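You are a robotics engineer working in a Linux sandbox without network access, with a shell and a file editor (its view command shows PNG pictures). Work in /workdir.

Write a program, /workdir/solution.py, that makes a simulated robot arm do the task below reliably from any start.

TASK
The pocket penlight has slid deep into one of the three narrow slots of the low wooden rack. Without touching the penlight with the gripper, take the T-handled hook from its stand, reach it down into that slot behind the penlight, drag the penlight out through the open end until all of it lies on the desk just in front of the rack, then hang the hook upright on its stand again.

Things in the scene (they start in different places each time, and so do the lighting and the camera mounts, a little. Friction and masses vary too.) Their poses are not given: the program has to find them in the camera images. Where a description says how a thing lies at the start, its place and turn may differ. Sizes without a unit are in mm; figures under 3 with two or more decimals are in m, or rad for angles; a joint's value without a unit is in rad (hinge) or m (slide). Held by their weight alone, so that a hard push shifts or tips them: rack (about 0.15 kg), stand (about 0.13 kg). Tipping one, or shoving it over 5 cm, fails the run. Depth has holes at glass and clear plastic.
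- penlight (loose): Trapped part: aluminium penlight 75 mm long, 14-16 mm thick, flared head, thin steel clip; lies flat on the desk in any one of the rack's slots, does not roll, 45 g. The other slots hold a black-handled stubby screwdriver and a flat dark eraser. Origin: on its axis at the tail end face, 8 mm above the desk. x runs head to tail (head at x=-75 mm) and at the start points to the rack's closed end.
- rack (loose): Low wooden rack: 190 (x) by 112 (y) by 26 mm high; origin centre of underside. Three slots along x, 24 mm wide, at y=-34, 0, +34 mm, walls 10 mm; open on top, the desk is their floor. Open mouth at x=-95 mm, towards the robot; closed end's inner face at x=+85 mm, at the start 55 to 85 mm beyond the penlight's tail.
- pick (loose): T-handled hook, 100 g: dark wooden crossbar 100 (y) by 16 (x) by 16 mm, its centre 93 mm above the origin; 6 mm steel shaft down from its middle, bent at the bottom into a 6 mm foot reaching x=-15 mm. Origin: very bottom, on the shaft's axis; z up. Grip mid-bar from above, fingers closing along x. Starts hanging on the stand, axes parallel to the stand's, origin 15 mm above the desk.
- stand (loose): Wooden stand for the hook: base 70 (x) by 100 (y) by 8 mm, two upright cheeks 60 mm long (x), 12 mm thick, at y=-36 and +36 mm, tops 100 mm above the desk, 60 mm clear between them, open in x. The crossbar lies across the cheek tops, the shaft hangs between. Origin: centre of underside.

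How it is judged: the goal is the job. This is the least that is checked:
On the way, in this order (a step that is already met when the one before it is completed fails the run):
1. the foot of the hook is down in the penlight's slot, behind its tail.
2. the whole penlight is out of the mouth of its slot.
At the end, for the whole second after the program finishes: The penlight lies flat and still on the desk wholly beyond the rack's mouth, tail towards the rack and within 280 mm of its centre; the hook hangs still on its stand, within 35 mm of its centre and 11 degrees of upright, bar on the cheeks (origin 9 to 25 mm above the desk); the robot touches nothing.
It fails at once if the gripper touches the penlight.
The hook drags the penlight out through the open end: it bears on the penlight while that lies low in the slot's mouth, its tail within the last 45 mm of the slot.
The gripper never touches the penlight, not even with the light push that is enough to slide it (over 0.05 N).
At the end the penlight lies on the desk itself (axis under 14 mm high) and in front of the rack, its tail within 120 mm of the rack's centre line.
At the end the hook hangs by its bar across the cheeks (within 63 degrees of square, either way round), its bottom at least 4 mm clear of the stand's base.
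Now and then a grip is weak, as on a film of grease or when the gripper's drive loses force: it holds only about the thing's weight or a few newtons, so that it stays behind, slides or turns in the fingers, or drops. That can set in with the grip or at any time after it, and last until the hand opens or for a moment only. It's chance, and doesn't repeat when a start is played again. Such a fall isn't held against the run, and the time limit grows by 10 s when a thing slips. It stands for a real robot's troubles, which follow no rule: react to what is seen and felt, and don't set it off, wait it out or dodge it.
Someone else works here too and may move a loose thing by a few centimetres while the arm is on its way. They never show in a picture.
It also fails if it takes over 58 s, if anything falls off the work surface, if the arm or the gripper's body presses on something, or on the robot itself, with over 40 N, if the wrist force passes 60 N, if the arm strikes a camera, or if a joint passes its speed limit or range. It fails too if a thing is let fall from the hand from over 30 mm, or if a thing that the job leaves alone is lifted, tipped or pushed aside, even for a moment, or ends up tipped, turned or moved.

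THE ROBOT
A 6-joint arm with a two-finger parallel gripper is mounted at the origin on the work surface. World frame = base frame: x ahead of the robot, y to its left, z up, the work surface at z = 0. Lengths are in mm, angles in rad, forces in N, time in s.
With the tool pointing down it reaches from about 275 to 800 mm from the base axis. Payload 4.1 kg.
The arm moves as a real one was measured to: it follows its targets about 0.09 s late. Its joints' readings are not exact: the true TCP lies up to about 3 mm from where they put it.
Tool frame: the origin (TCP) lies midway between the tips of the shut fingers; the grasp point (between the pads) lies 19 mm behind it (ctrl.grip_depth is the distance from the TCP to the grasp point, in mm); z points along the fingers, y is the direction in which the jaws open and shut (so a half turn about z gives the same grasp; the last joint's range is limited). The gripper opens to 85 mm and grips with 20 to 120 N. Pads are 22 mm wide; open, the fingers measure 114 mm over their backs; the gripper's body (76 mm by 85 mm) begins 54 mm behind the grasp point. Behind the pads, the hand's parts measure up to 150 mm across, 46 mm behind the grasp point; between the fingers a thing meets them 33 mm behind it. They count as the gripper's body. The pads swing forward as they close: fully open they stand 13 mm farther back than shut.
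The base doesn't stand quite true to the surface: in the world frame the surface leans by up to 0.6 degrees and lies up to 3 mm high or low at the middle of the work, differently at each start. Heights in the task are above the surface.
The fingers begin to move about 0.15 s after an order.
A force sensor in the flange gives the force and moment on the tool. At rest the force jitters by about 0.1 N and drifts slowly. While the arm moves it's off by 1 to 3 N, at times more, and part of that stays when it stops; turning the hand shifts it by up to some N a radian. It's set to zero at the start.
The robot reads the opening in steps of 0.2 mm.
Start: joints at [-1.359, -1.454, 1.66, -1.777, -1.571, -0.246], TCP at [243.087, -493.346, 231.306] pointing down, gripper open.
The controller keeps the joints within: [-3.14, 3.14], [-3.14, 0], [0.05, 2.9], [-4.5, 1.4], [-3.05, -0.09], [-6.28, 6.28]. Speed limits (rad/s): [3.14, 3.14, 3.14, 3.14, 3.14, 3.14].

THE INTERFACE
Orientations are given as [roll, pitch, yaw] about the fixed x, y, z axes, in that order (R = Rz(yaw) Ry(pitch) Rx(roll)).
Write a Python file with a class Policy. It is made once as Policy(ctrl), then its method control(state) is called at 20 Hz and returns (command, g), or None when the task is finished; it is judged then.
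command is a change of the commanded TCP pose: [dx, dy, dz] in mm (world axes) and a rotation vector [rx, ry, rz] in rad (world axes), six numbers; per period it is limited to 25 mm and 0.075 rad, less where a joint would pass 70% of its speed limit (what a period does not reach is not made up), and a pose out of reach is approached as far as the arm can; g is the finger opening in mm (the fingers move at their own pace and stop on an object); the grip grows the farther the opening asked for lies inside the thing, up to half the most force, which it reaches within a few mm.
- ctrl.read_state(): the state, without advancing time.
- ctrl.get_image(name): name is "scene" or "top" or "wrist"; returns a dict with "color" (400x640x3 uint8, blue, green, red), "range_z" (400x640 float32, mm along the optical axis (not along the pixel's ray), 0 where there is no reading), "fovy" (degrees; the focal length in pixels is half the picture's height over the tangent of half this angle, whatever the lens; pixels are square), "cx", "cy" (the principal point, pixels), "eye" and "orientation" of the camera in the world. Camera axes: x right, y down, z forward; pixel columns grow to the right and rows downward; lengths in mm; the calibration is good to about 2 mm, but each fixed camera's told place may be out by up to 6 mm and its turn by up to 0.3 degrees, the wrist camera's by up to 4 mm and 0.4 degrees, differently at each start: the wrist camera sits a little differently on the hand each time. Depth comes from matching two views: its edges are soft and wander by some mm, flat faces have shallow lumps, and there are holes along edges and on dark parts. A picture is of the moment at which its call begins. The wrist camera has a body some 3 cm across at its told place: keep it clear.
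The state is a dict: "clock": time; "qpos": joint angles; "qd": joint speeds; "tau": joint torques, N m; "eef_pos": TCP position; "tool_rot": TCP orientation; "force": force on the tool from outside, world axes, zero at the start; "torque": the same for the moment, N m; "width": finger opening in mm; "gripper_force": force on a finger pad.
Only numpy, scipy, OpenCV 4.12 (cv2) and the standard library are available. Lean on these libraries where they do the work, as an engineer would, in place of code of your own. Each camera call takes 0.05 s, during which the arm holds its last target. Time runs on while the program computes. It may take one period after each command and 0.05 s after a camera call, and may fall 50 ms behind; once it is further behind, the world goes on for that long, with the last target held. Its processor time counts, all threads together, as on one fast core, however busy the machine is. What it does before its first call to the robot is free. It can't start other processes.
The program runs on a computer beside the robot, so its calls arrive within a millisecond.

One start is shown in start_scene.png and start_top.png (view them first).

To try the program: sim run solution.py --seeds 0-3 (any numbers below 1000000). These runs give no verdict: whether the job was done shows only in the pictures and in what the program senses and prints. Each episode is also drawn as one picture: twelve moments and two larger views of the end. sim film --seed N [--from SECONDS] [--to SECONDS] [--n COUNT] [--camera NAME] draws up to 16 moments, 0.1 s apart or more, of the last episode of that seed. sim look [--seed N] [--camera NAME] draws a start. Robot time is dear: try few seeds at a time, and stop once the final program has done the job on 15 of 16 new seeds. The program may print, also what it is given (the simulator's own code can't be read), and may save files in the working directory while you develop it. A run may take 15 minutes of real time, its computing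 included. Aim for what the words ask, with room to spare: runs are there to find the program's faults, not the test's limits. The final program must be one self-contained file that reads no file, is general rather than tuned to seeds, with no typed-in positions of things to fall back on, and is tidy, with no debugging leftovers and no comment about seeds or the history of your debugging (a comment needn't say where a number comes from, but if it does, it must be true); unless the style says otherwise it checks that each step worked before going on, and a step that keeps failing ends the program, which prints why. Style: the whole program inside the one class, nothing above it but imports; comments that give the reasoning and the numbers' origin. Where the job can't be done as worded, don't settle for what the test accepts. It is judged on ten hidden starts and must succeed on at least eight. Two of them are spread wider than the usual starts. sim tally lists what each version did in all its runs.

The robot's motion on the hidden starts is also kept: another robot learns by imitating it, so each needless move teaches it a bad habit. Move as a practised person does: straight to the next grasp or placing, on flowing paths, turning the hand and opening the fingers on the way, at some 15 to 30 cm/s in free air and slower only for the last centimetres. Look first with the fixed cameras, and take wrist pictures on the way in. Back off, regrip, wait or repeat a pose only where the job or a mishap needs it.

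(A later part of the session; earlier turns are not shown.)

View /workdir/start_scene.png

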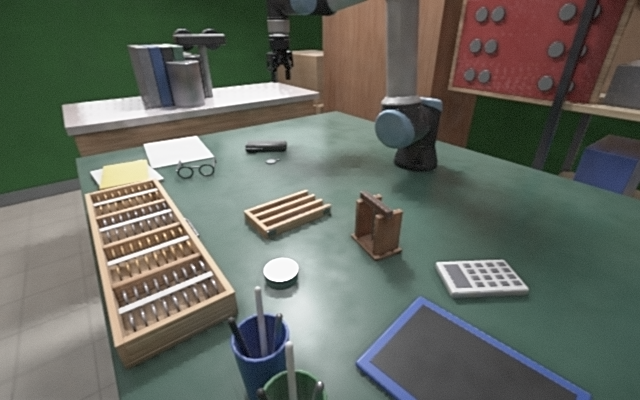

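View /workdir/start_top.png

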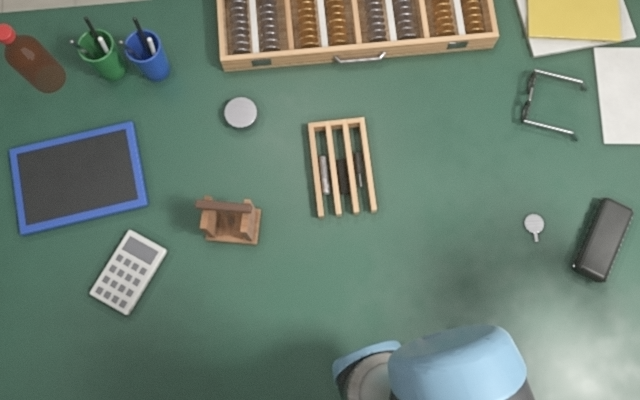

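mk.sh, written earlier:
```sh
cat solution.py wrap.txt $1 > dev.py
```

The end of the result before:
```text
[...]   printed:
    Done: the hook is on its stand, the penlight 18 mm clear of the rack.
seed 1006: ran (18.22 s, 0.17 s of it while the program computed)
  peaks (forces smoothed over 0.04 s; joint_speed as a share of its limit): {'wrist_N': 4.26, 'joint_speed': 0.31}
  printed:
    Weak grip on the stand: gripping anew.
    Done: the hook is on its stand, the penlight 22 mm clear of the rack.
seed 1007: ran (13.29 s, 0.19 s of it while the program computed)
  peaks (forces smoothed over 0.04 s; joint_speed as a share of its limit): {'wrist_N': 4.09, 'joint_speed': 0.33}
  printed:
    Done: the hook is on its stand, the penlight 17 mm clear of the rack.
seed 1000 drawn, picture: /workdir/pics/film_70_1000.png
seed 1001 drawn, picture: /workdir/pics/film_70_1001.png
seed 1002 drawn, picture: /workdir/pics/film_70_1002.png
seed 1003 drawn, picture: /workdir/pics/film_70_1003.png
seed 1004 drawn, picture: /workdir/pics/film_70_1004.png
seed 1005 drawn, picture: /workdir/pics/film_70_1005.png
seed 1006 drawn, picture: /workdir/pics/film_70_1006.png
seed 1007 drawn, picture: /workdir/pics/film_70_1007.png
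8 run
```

```bash
cd /workdir; sim run solution.py --seeds 1008-1015 | grep -v drawn; python3 - <<'E'
import cv2,numpy as np,glob
for n,r in (('a',range(1000,1008)),('b',range(1008,1016))):
    ims=[]
    for s in r:
        im=cv2.imread(glob.glob('pics/film_*_%d.png'%s)[0])
        ims.append(np.hstack([cv2.resize(im[450:675,900:1200],(600,450)),im[675:,150:500],im[675:,700:1150]]))
    cv2.imwrite(n+'.png',cv2.resize(np.vstack([np.hstack(ims[i:i+2]) for i in range(0,8,2)]),None,fx=.7,fy=.7,interpolation=cv2.INTER_AREA))
E
```

View /workdir/a.png

View /workdir/b.png

```text
seed 1008: ran (15.17 s, 0.17 s of it while the program computed)
  peaks (forces smoothed over 0.04 s; joint_speed as a share of its limit): {'wrist_N': 4.13, 'joint_speed': 0.26}
  printed:
    Done: the hook is on its stand, the penlight 24 mm clear of the rack.
seed 1009: ran (14.37 s, 0.17 s of it while the program computed)
  peaks (forces smoothed over 0.04 s; joint_speed as a share of its limit): {'wrist_N': 4.08, 'joint_speed': 0.25}
  printed:
    Done: the hook is on its stand, the penlight 24 mm clear of the rack.
seed 1010: ran (16.82 s, 0.17 s of it while the program computed)
  peaks (forces smoothed over 0.04 s; joint_speed as a share of its limit): {'wrist_N': 9.32, 'joint_speed': 0.26}
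  printed:
    Weak grip on the stand: gripping anew.
    Done: the hook is on its stand, the penlight 22 mm clear of the rack.
seed 1011: ran (13.77 s, 0.17 s of it while the program computed)
  peaks (forces smoothed over 0.04 s; joint_speed as a share of its limit): {'wrist_N': 4.13, 'joint_speed': 0.26}
  printed:
    Done: the hook is on its stand, the penlight 24 mm clear of the rack.
seed 1012: ran (13.79 s, 0.14 s of it while the program computed)
  peaks (forces smoothed over 0.04 s; joint_speed as a share of its limit): {'wrist_N': 4.07, 'joint_speed': 0.51}
  printed:
    Done: the hook is on its stand, the penlight 23 mm clear of the rack.
seed 1013: ran (13.78 s, 0.13 s of it while the program computed)
  peaks (forces smoothed over 0.04 s; joint_speed as a share of its limit): {'wrist_N': 4.11, 'joint_speed': 0.3}
  printed:
    Done: the hook is on its stand, the penlight 21 mm clear of the rack.
seed 1014: ran (13.7 s, 0.15 s of it while the program computed)
  peaks (forces smoothed over 0.04 s; joint_speed as a share of its limit): {'wrist_N': 4.12, 'joint_speed': 0.29}
  printed:
    Done: the hook is on its stand, the penlight 24 mm clear of the rack.
seed 1015: ran (14.77 s, 0.17 s of it while the program computed)
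  peaks (forces smoothed over 0.04 s; joint_speed as a share of its limit): {'wrist_N': 4.08, 'joint_speed': 0.29}
  printed:
    Done: the hook is on its stand, the penlight 24 mm clear of the rack.
8 run
```

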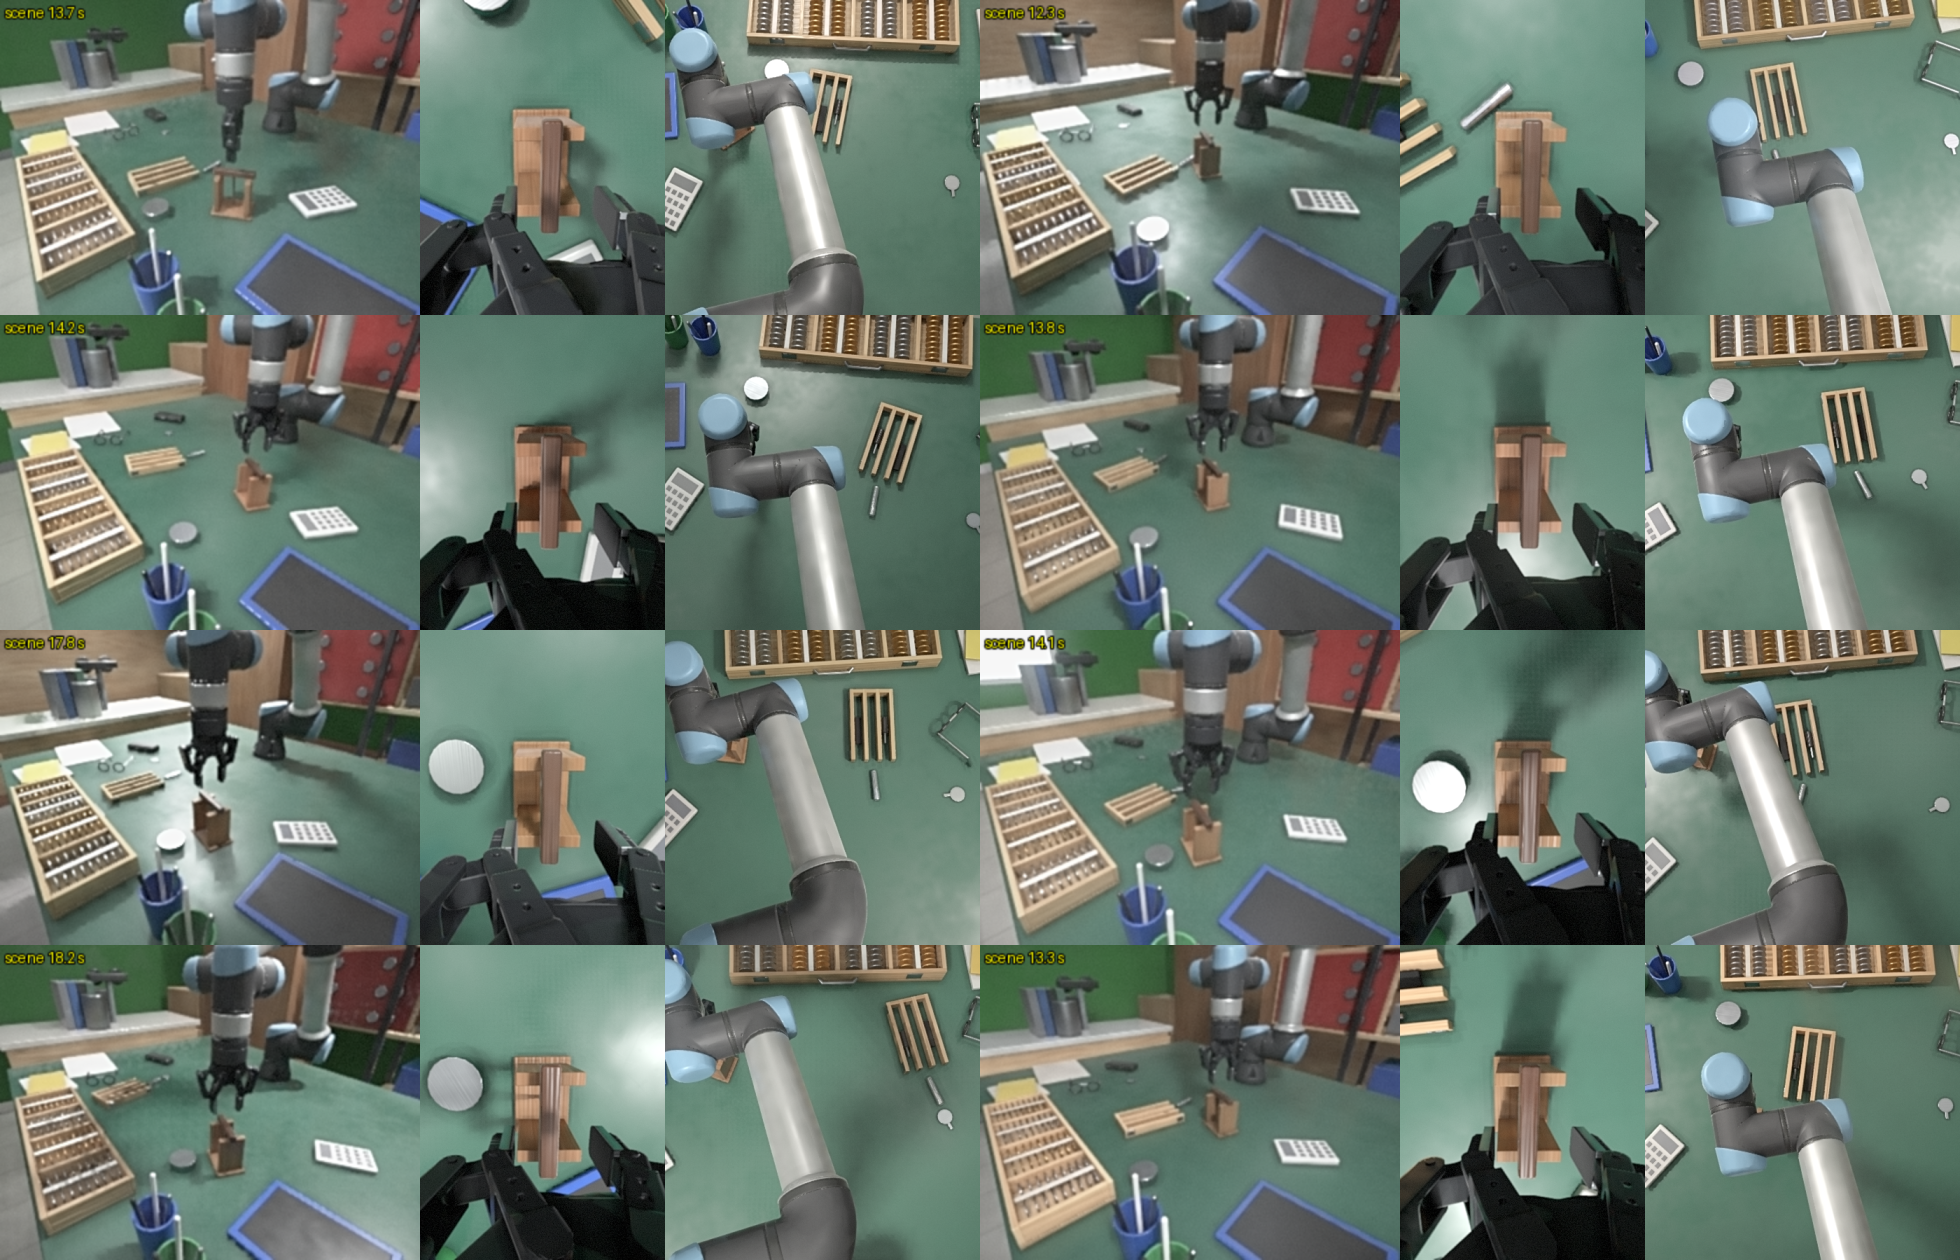

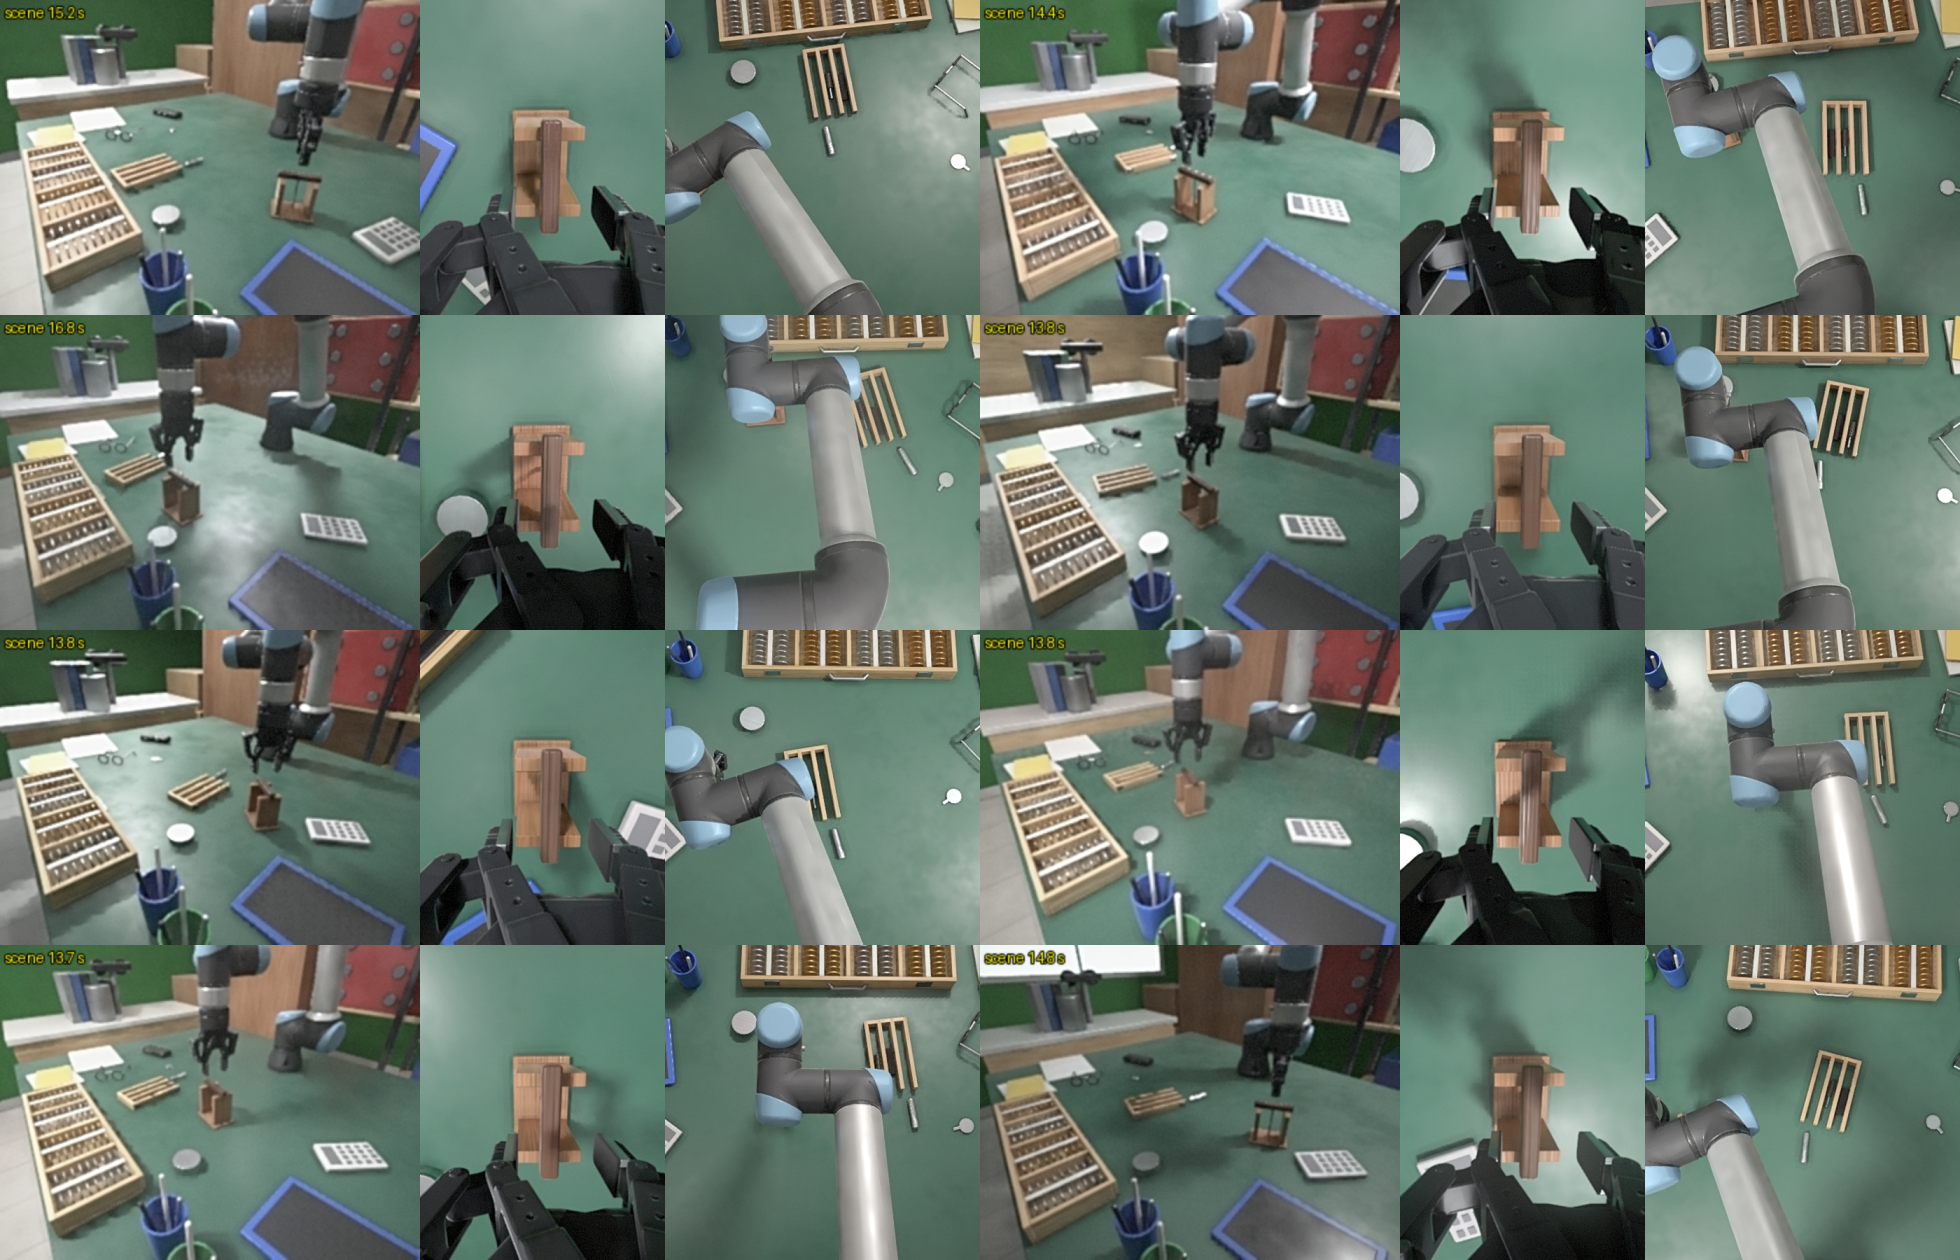

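```bash
cd /workdir; sim film --seed 1006 --from 0 --to 18 --n 2 --camera top; sim film --seed 1001 --from 0 --to 12.2 --n 16 --camera scene;  sim film --seed 1001 --from 6.5 --to 9.5 --n 9 --camera wrist; sim look --seed 1006 --camera top; ls -t pics | head -5
```

```text
picture: /workdir/pics/part_3_1006.png
picture: /workdir/pics/part_4_1001.png
picture: /workdir/pics/part_5_1001.png
picture: /workdir/pics/look_1.png
look_1.png
part_5_1001.png
part_4_1001.png
part_3_1006.png
film_78_1015.png
```

```bash
cd /workdir; sim look --seed 1001 --camera scene; python3 - <<'E'
import cv2,numpy as np,glob
a=cv2.imread('pics/look_1.png');b=cv2.imread(glob.glob('pics/film_*_1006.png')[0])[675:,600:]
c=cv2.imread('pics/look_2.png');d=cv2.imread('pics/part_4_1001.png');print(a.shape,b.shape,c.shape,d.shape,cv2.imread('pics/part_3_1006.png').shape)
cv2.imwrite('a.png',np.hstack([cv2.resize(a,(600,450))[120:300,400:580].repeat(4,0).repeat(4,1),b[120:300,400:580].repeat(4,0).repeat(4,1)]))
E
```

View /workdir/pics/part_3_1006.png

View /workdir/pics/part_5_1001.png

View /workdir/pics/part_4_1001.png

View /workdir/a.png

```text
picture: /workdir/pics/look_2.png
(400, 640, 3) (450, 600, 3) (400, 640, 3) (900, 1200, 3) (450, 1200, 3)
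```

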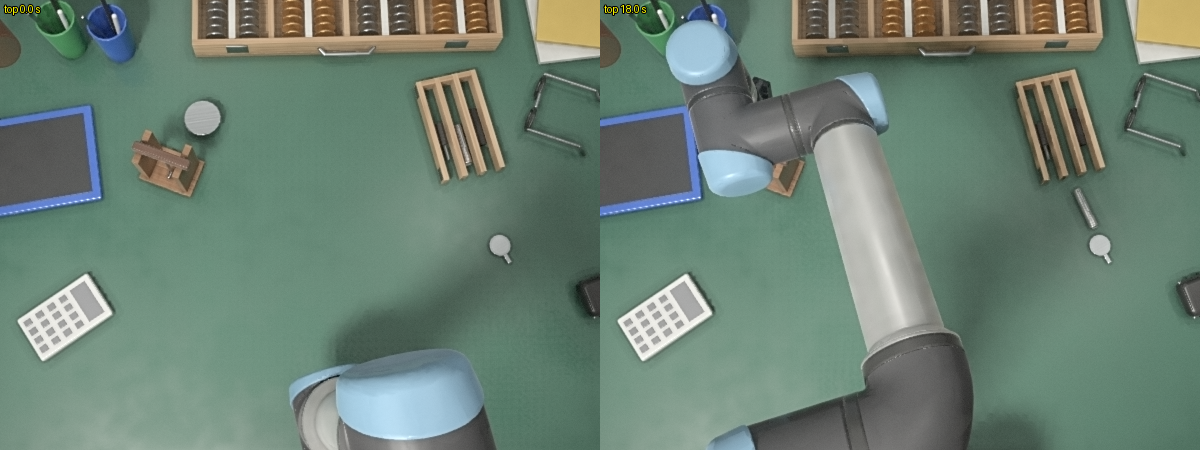

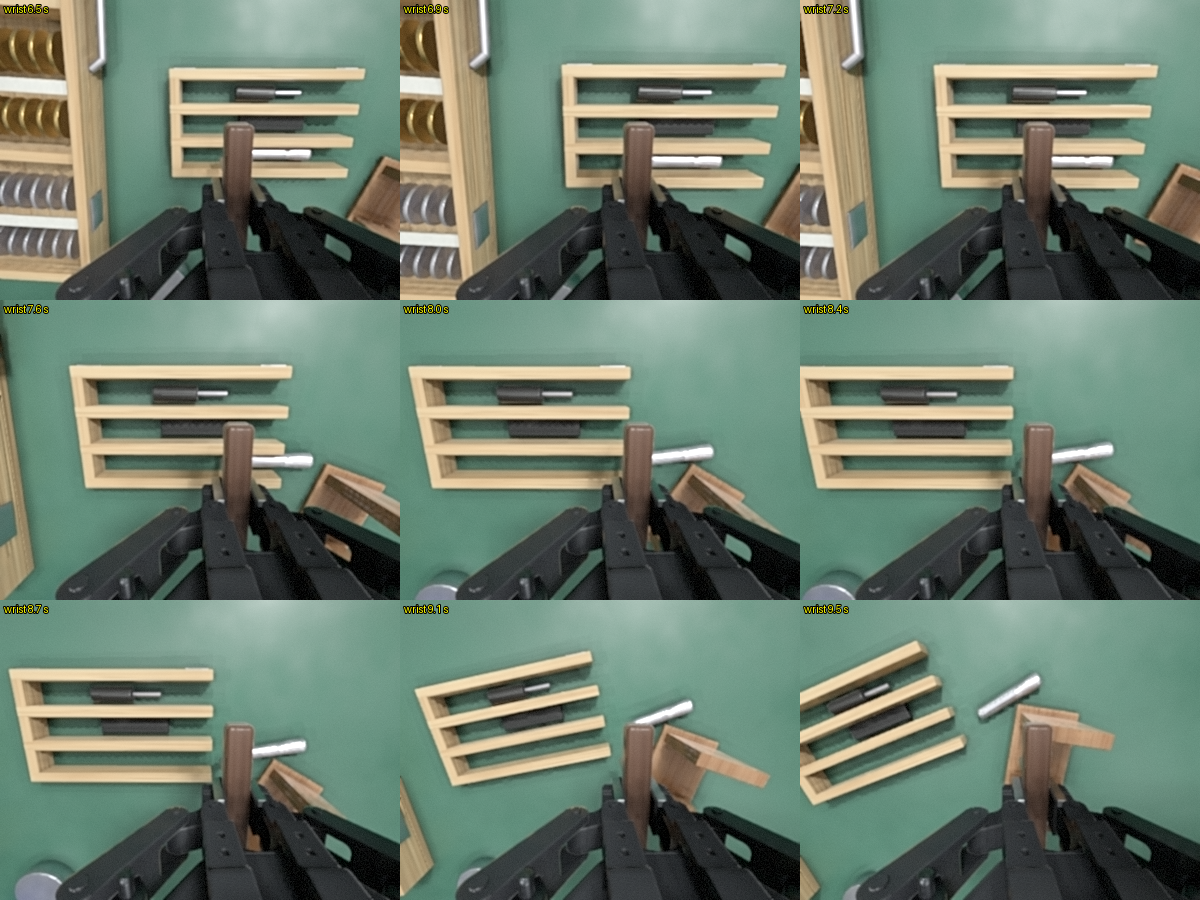

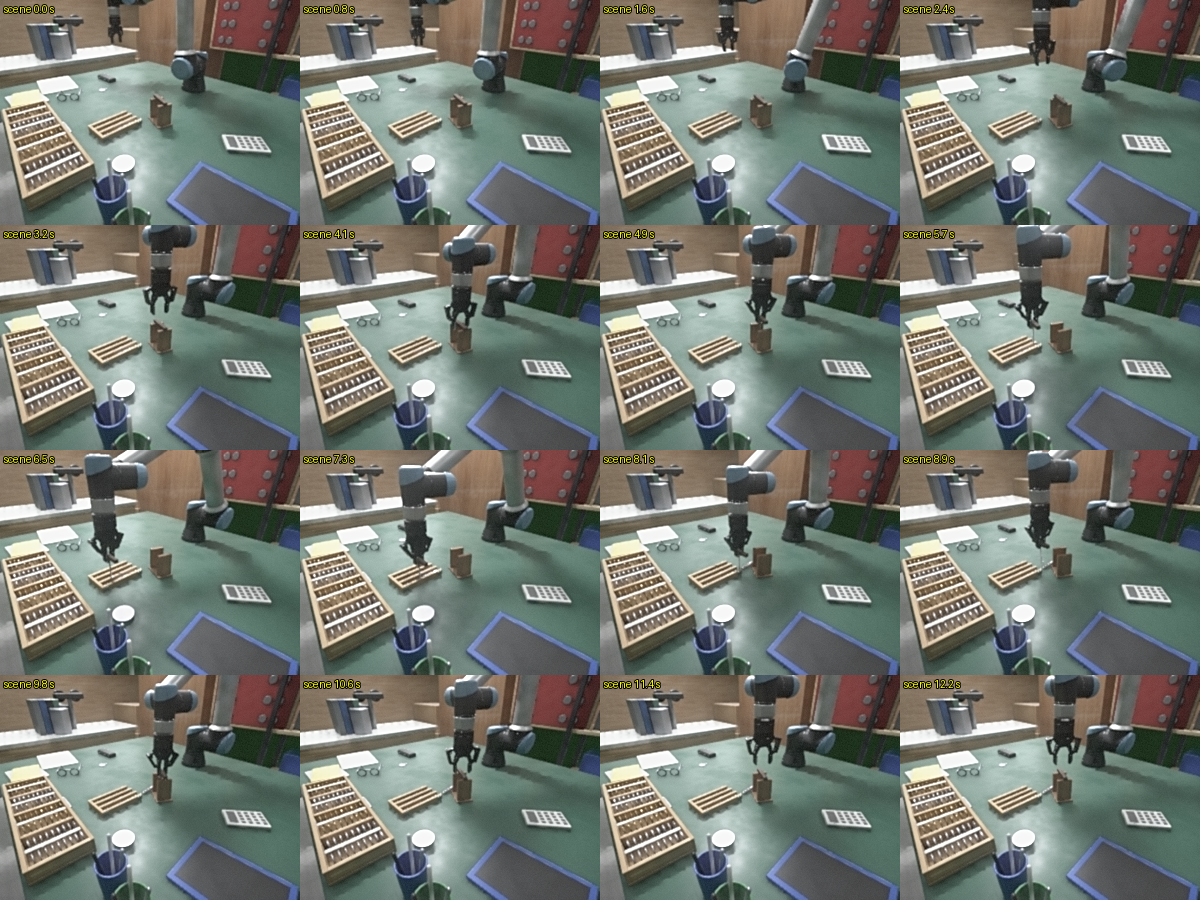

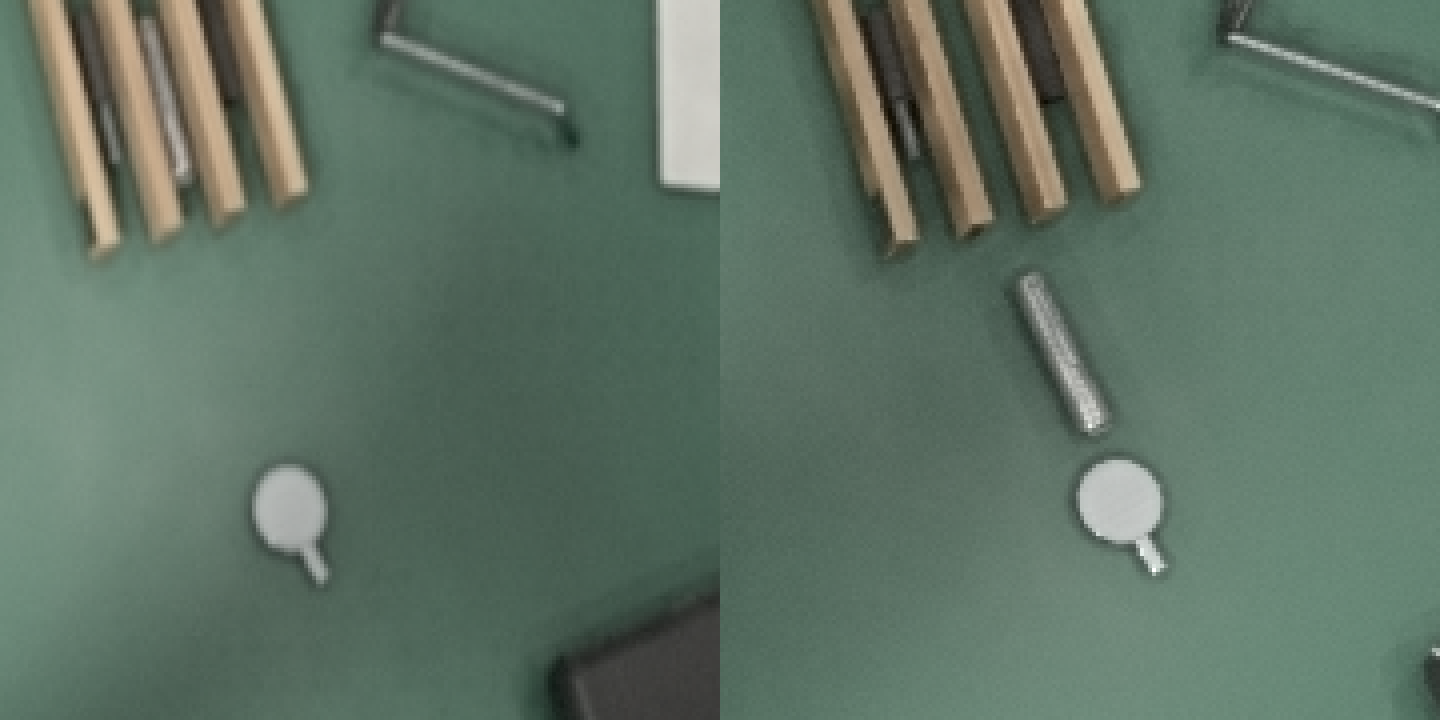

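```bash
cd /workdir; sim tally | tail -40; mkdir -p /tmp/dev && mv data rec *.txt t?.py ed.py rp.py u.py v.py wv.py lg.py dev.py dump.py probe.py mk.sh a.png b.png /tmp/dev/; rm -rf __pycache__; ls; grep -nE "seed|open\(|pickle" solution.py
```

```text
versions 1-3: 17 runs
version 4, dev.py: 4 runs, on seeds 4-7; peak wrist force 4 N, highest fall 0 mm, largest shift of a thing to be left alone 0 mm
version 5, dev.py: 4 runs, on seeds 4-7; peak wrist force 26 N, highest fall 68 mm, largest shift of a thing to be left alone 5 mm
version 6, dev.py: 3 runs, on seeds 4-6; peak wrist force 9 N, highest fall 68 mm, largest shift of a thing to be left alone 5 mm
version 7, dev.py: 4 runs, on seeds 8-11; peak wrist force 4 N, highest fall 12 mm, largest shift of a thing to be left alone 0 mm
version 8, dev.py: 6 runs, on seeds 12-17; peak wrist force 4 N, highest fall 40 mm, largest shift of a thing to be left alone 4 mm
version 9, dev.py: 8 runs, on seeds 14-21; peak wrist force 9 N, highest fall 0 mm, largest shift of a thing to be left alone 0 mm
version 10, dev.py: 4 runs, on seeds 22-25; peak wrist force 4 N, highest fall 0 mm, largest shift of a thing to be left alone 0 mm
version 11, dev.py: 4 runs, on seeds 26-29; peak wrist force 28 N, highest fall 88 mm, largest shift of a thing to be left alone 1 mm
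version 12, dev.py: 2 runs, on seeds 26,28; peak wrist force 16 N, highest fall 229 mm, largest shift of a thing to be left alone 0 mm
version 13, dev.py: 4 runs, on seeds 14,17,24,26; peak wrist force 11 N, highest fall 140 mm, largest shift of a thing to be left alone 2 mm
version 14, dev.py: 2 runs, on seeds 17,24; peak wrist force 9 N, highest fall 23 mm, largest shift of a thing to be left alone 3 mm
version 15, solution.py as it stands: 16 runs, on seeds 1000-1015; peak wrist force 9 N, highest fall 0 mm, largest shift of a thing to be left alone 0 mm
pics
solution.py
start_scene.png
start_top.png
```

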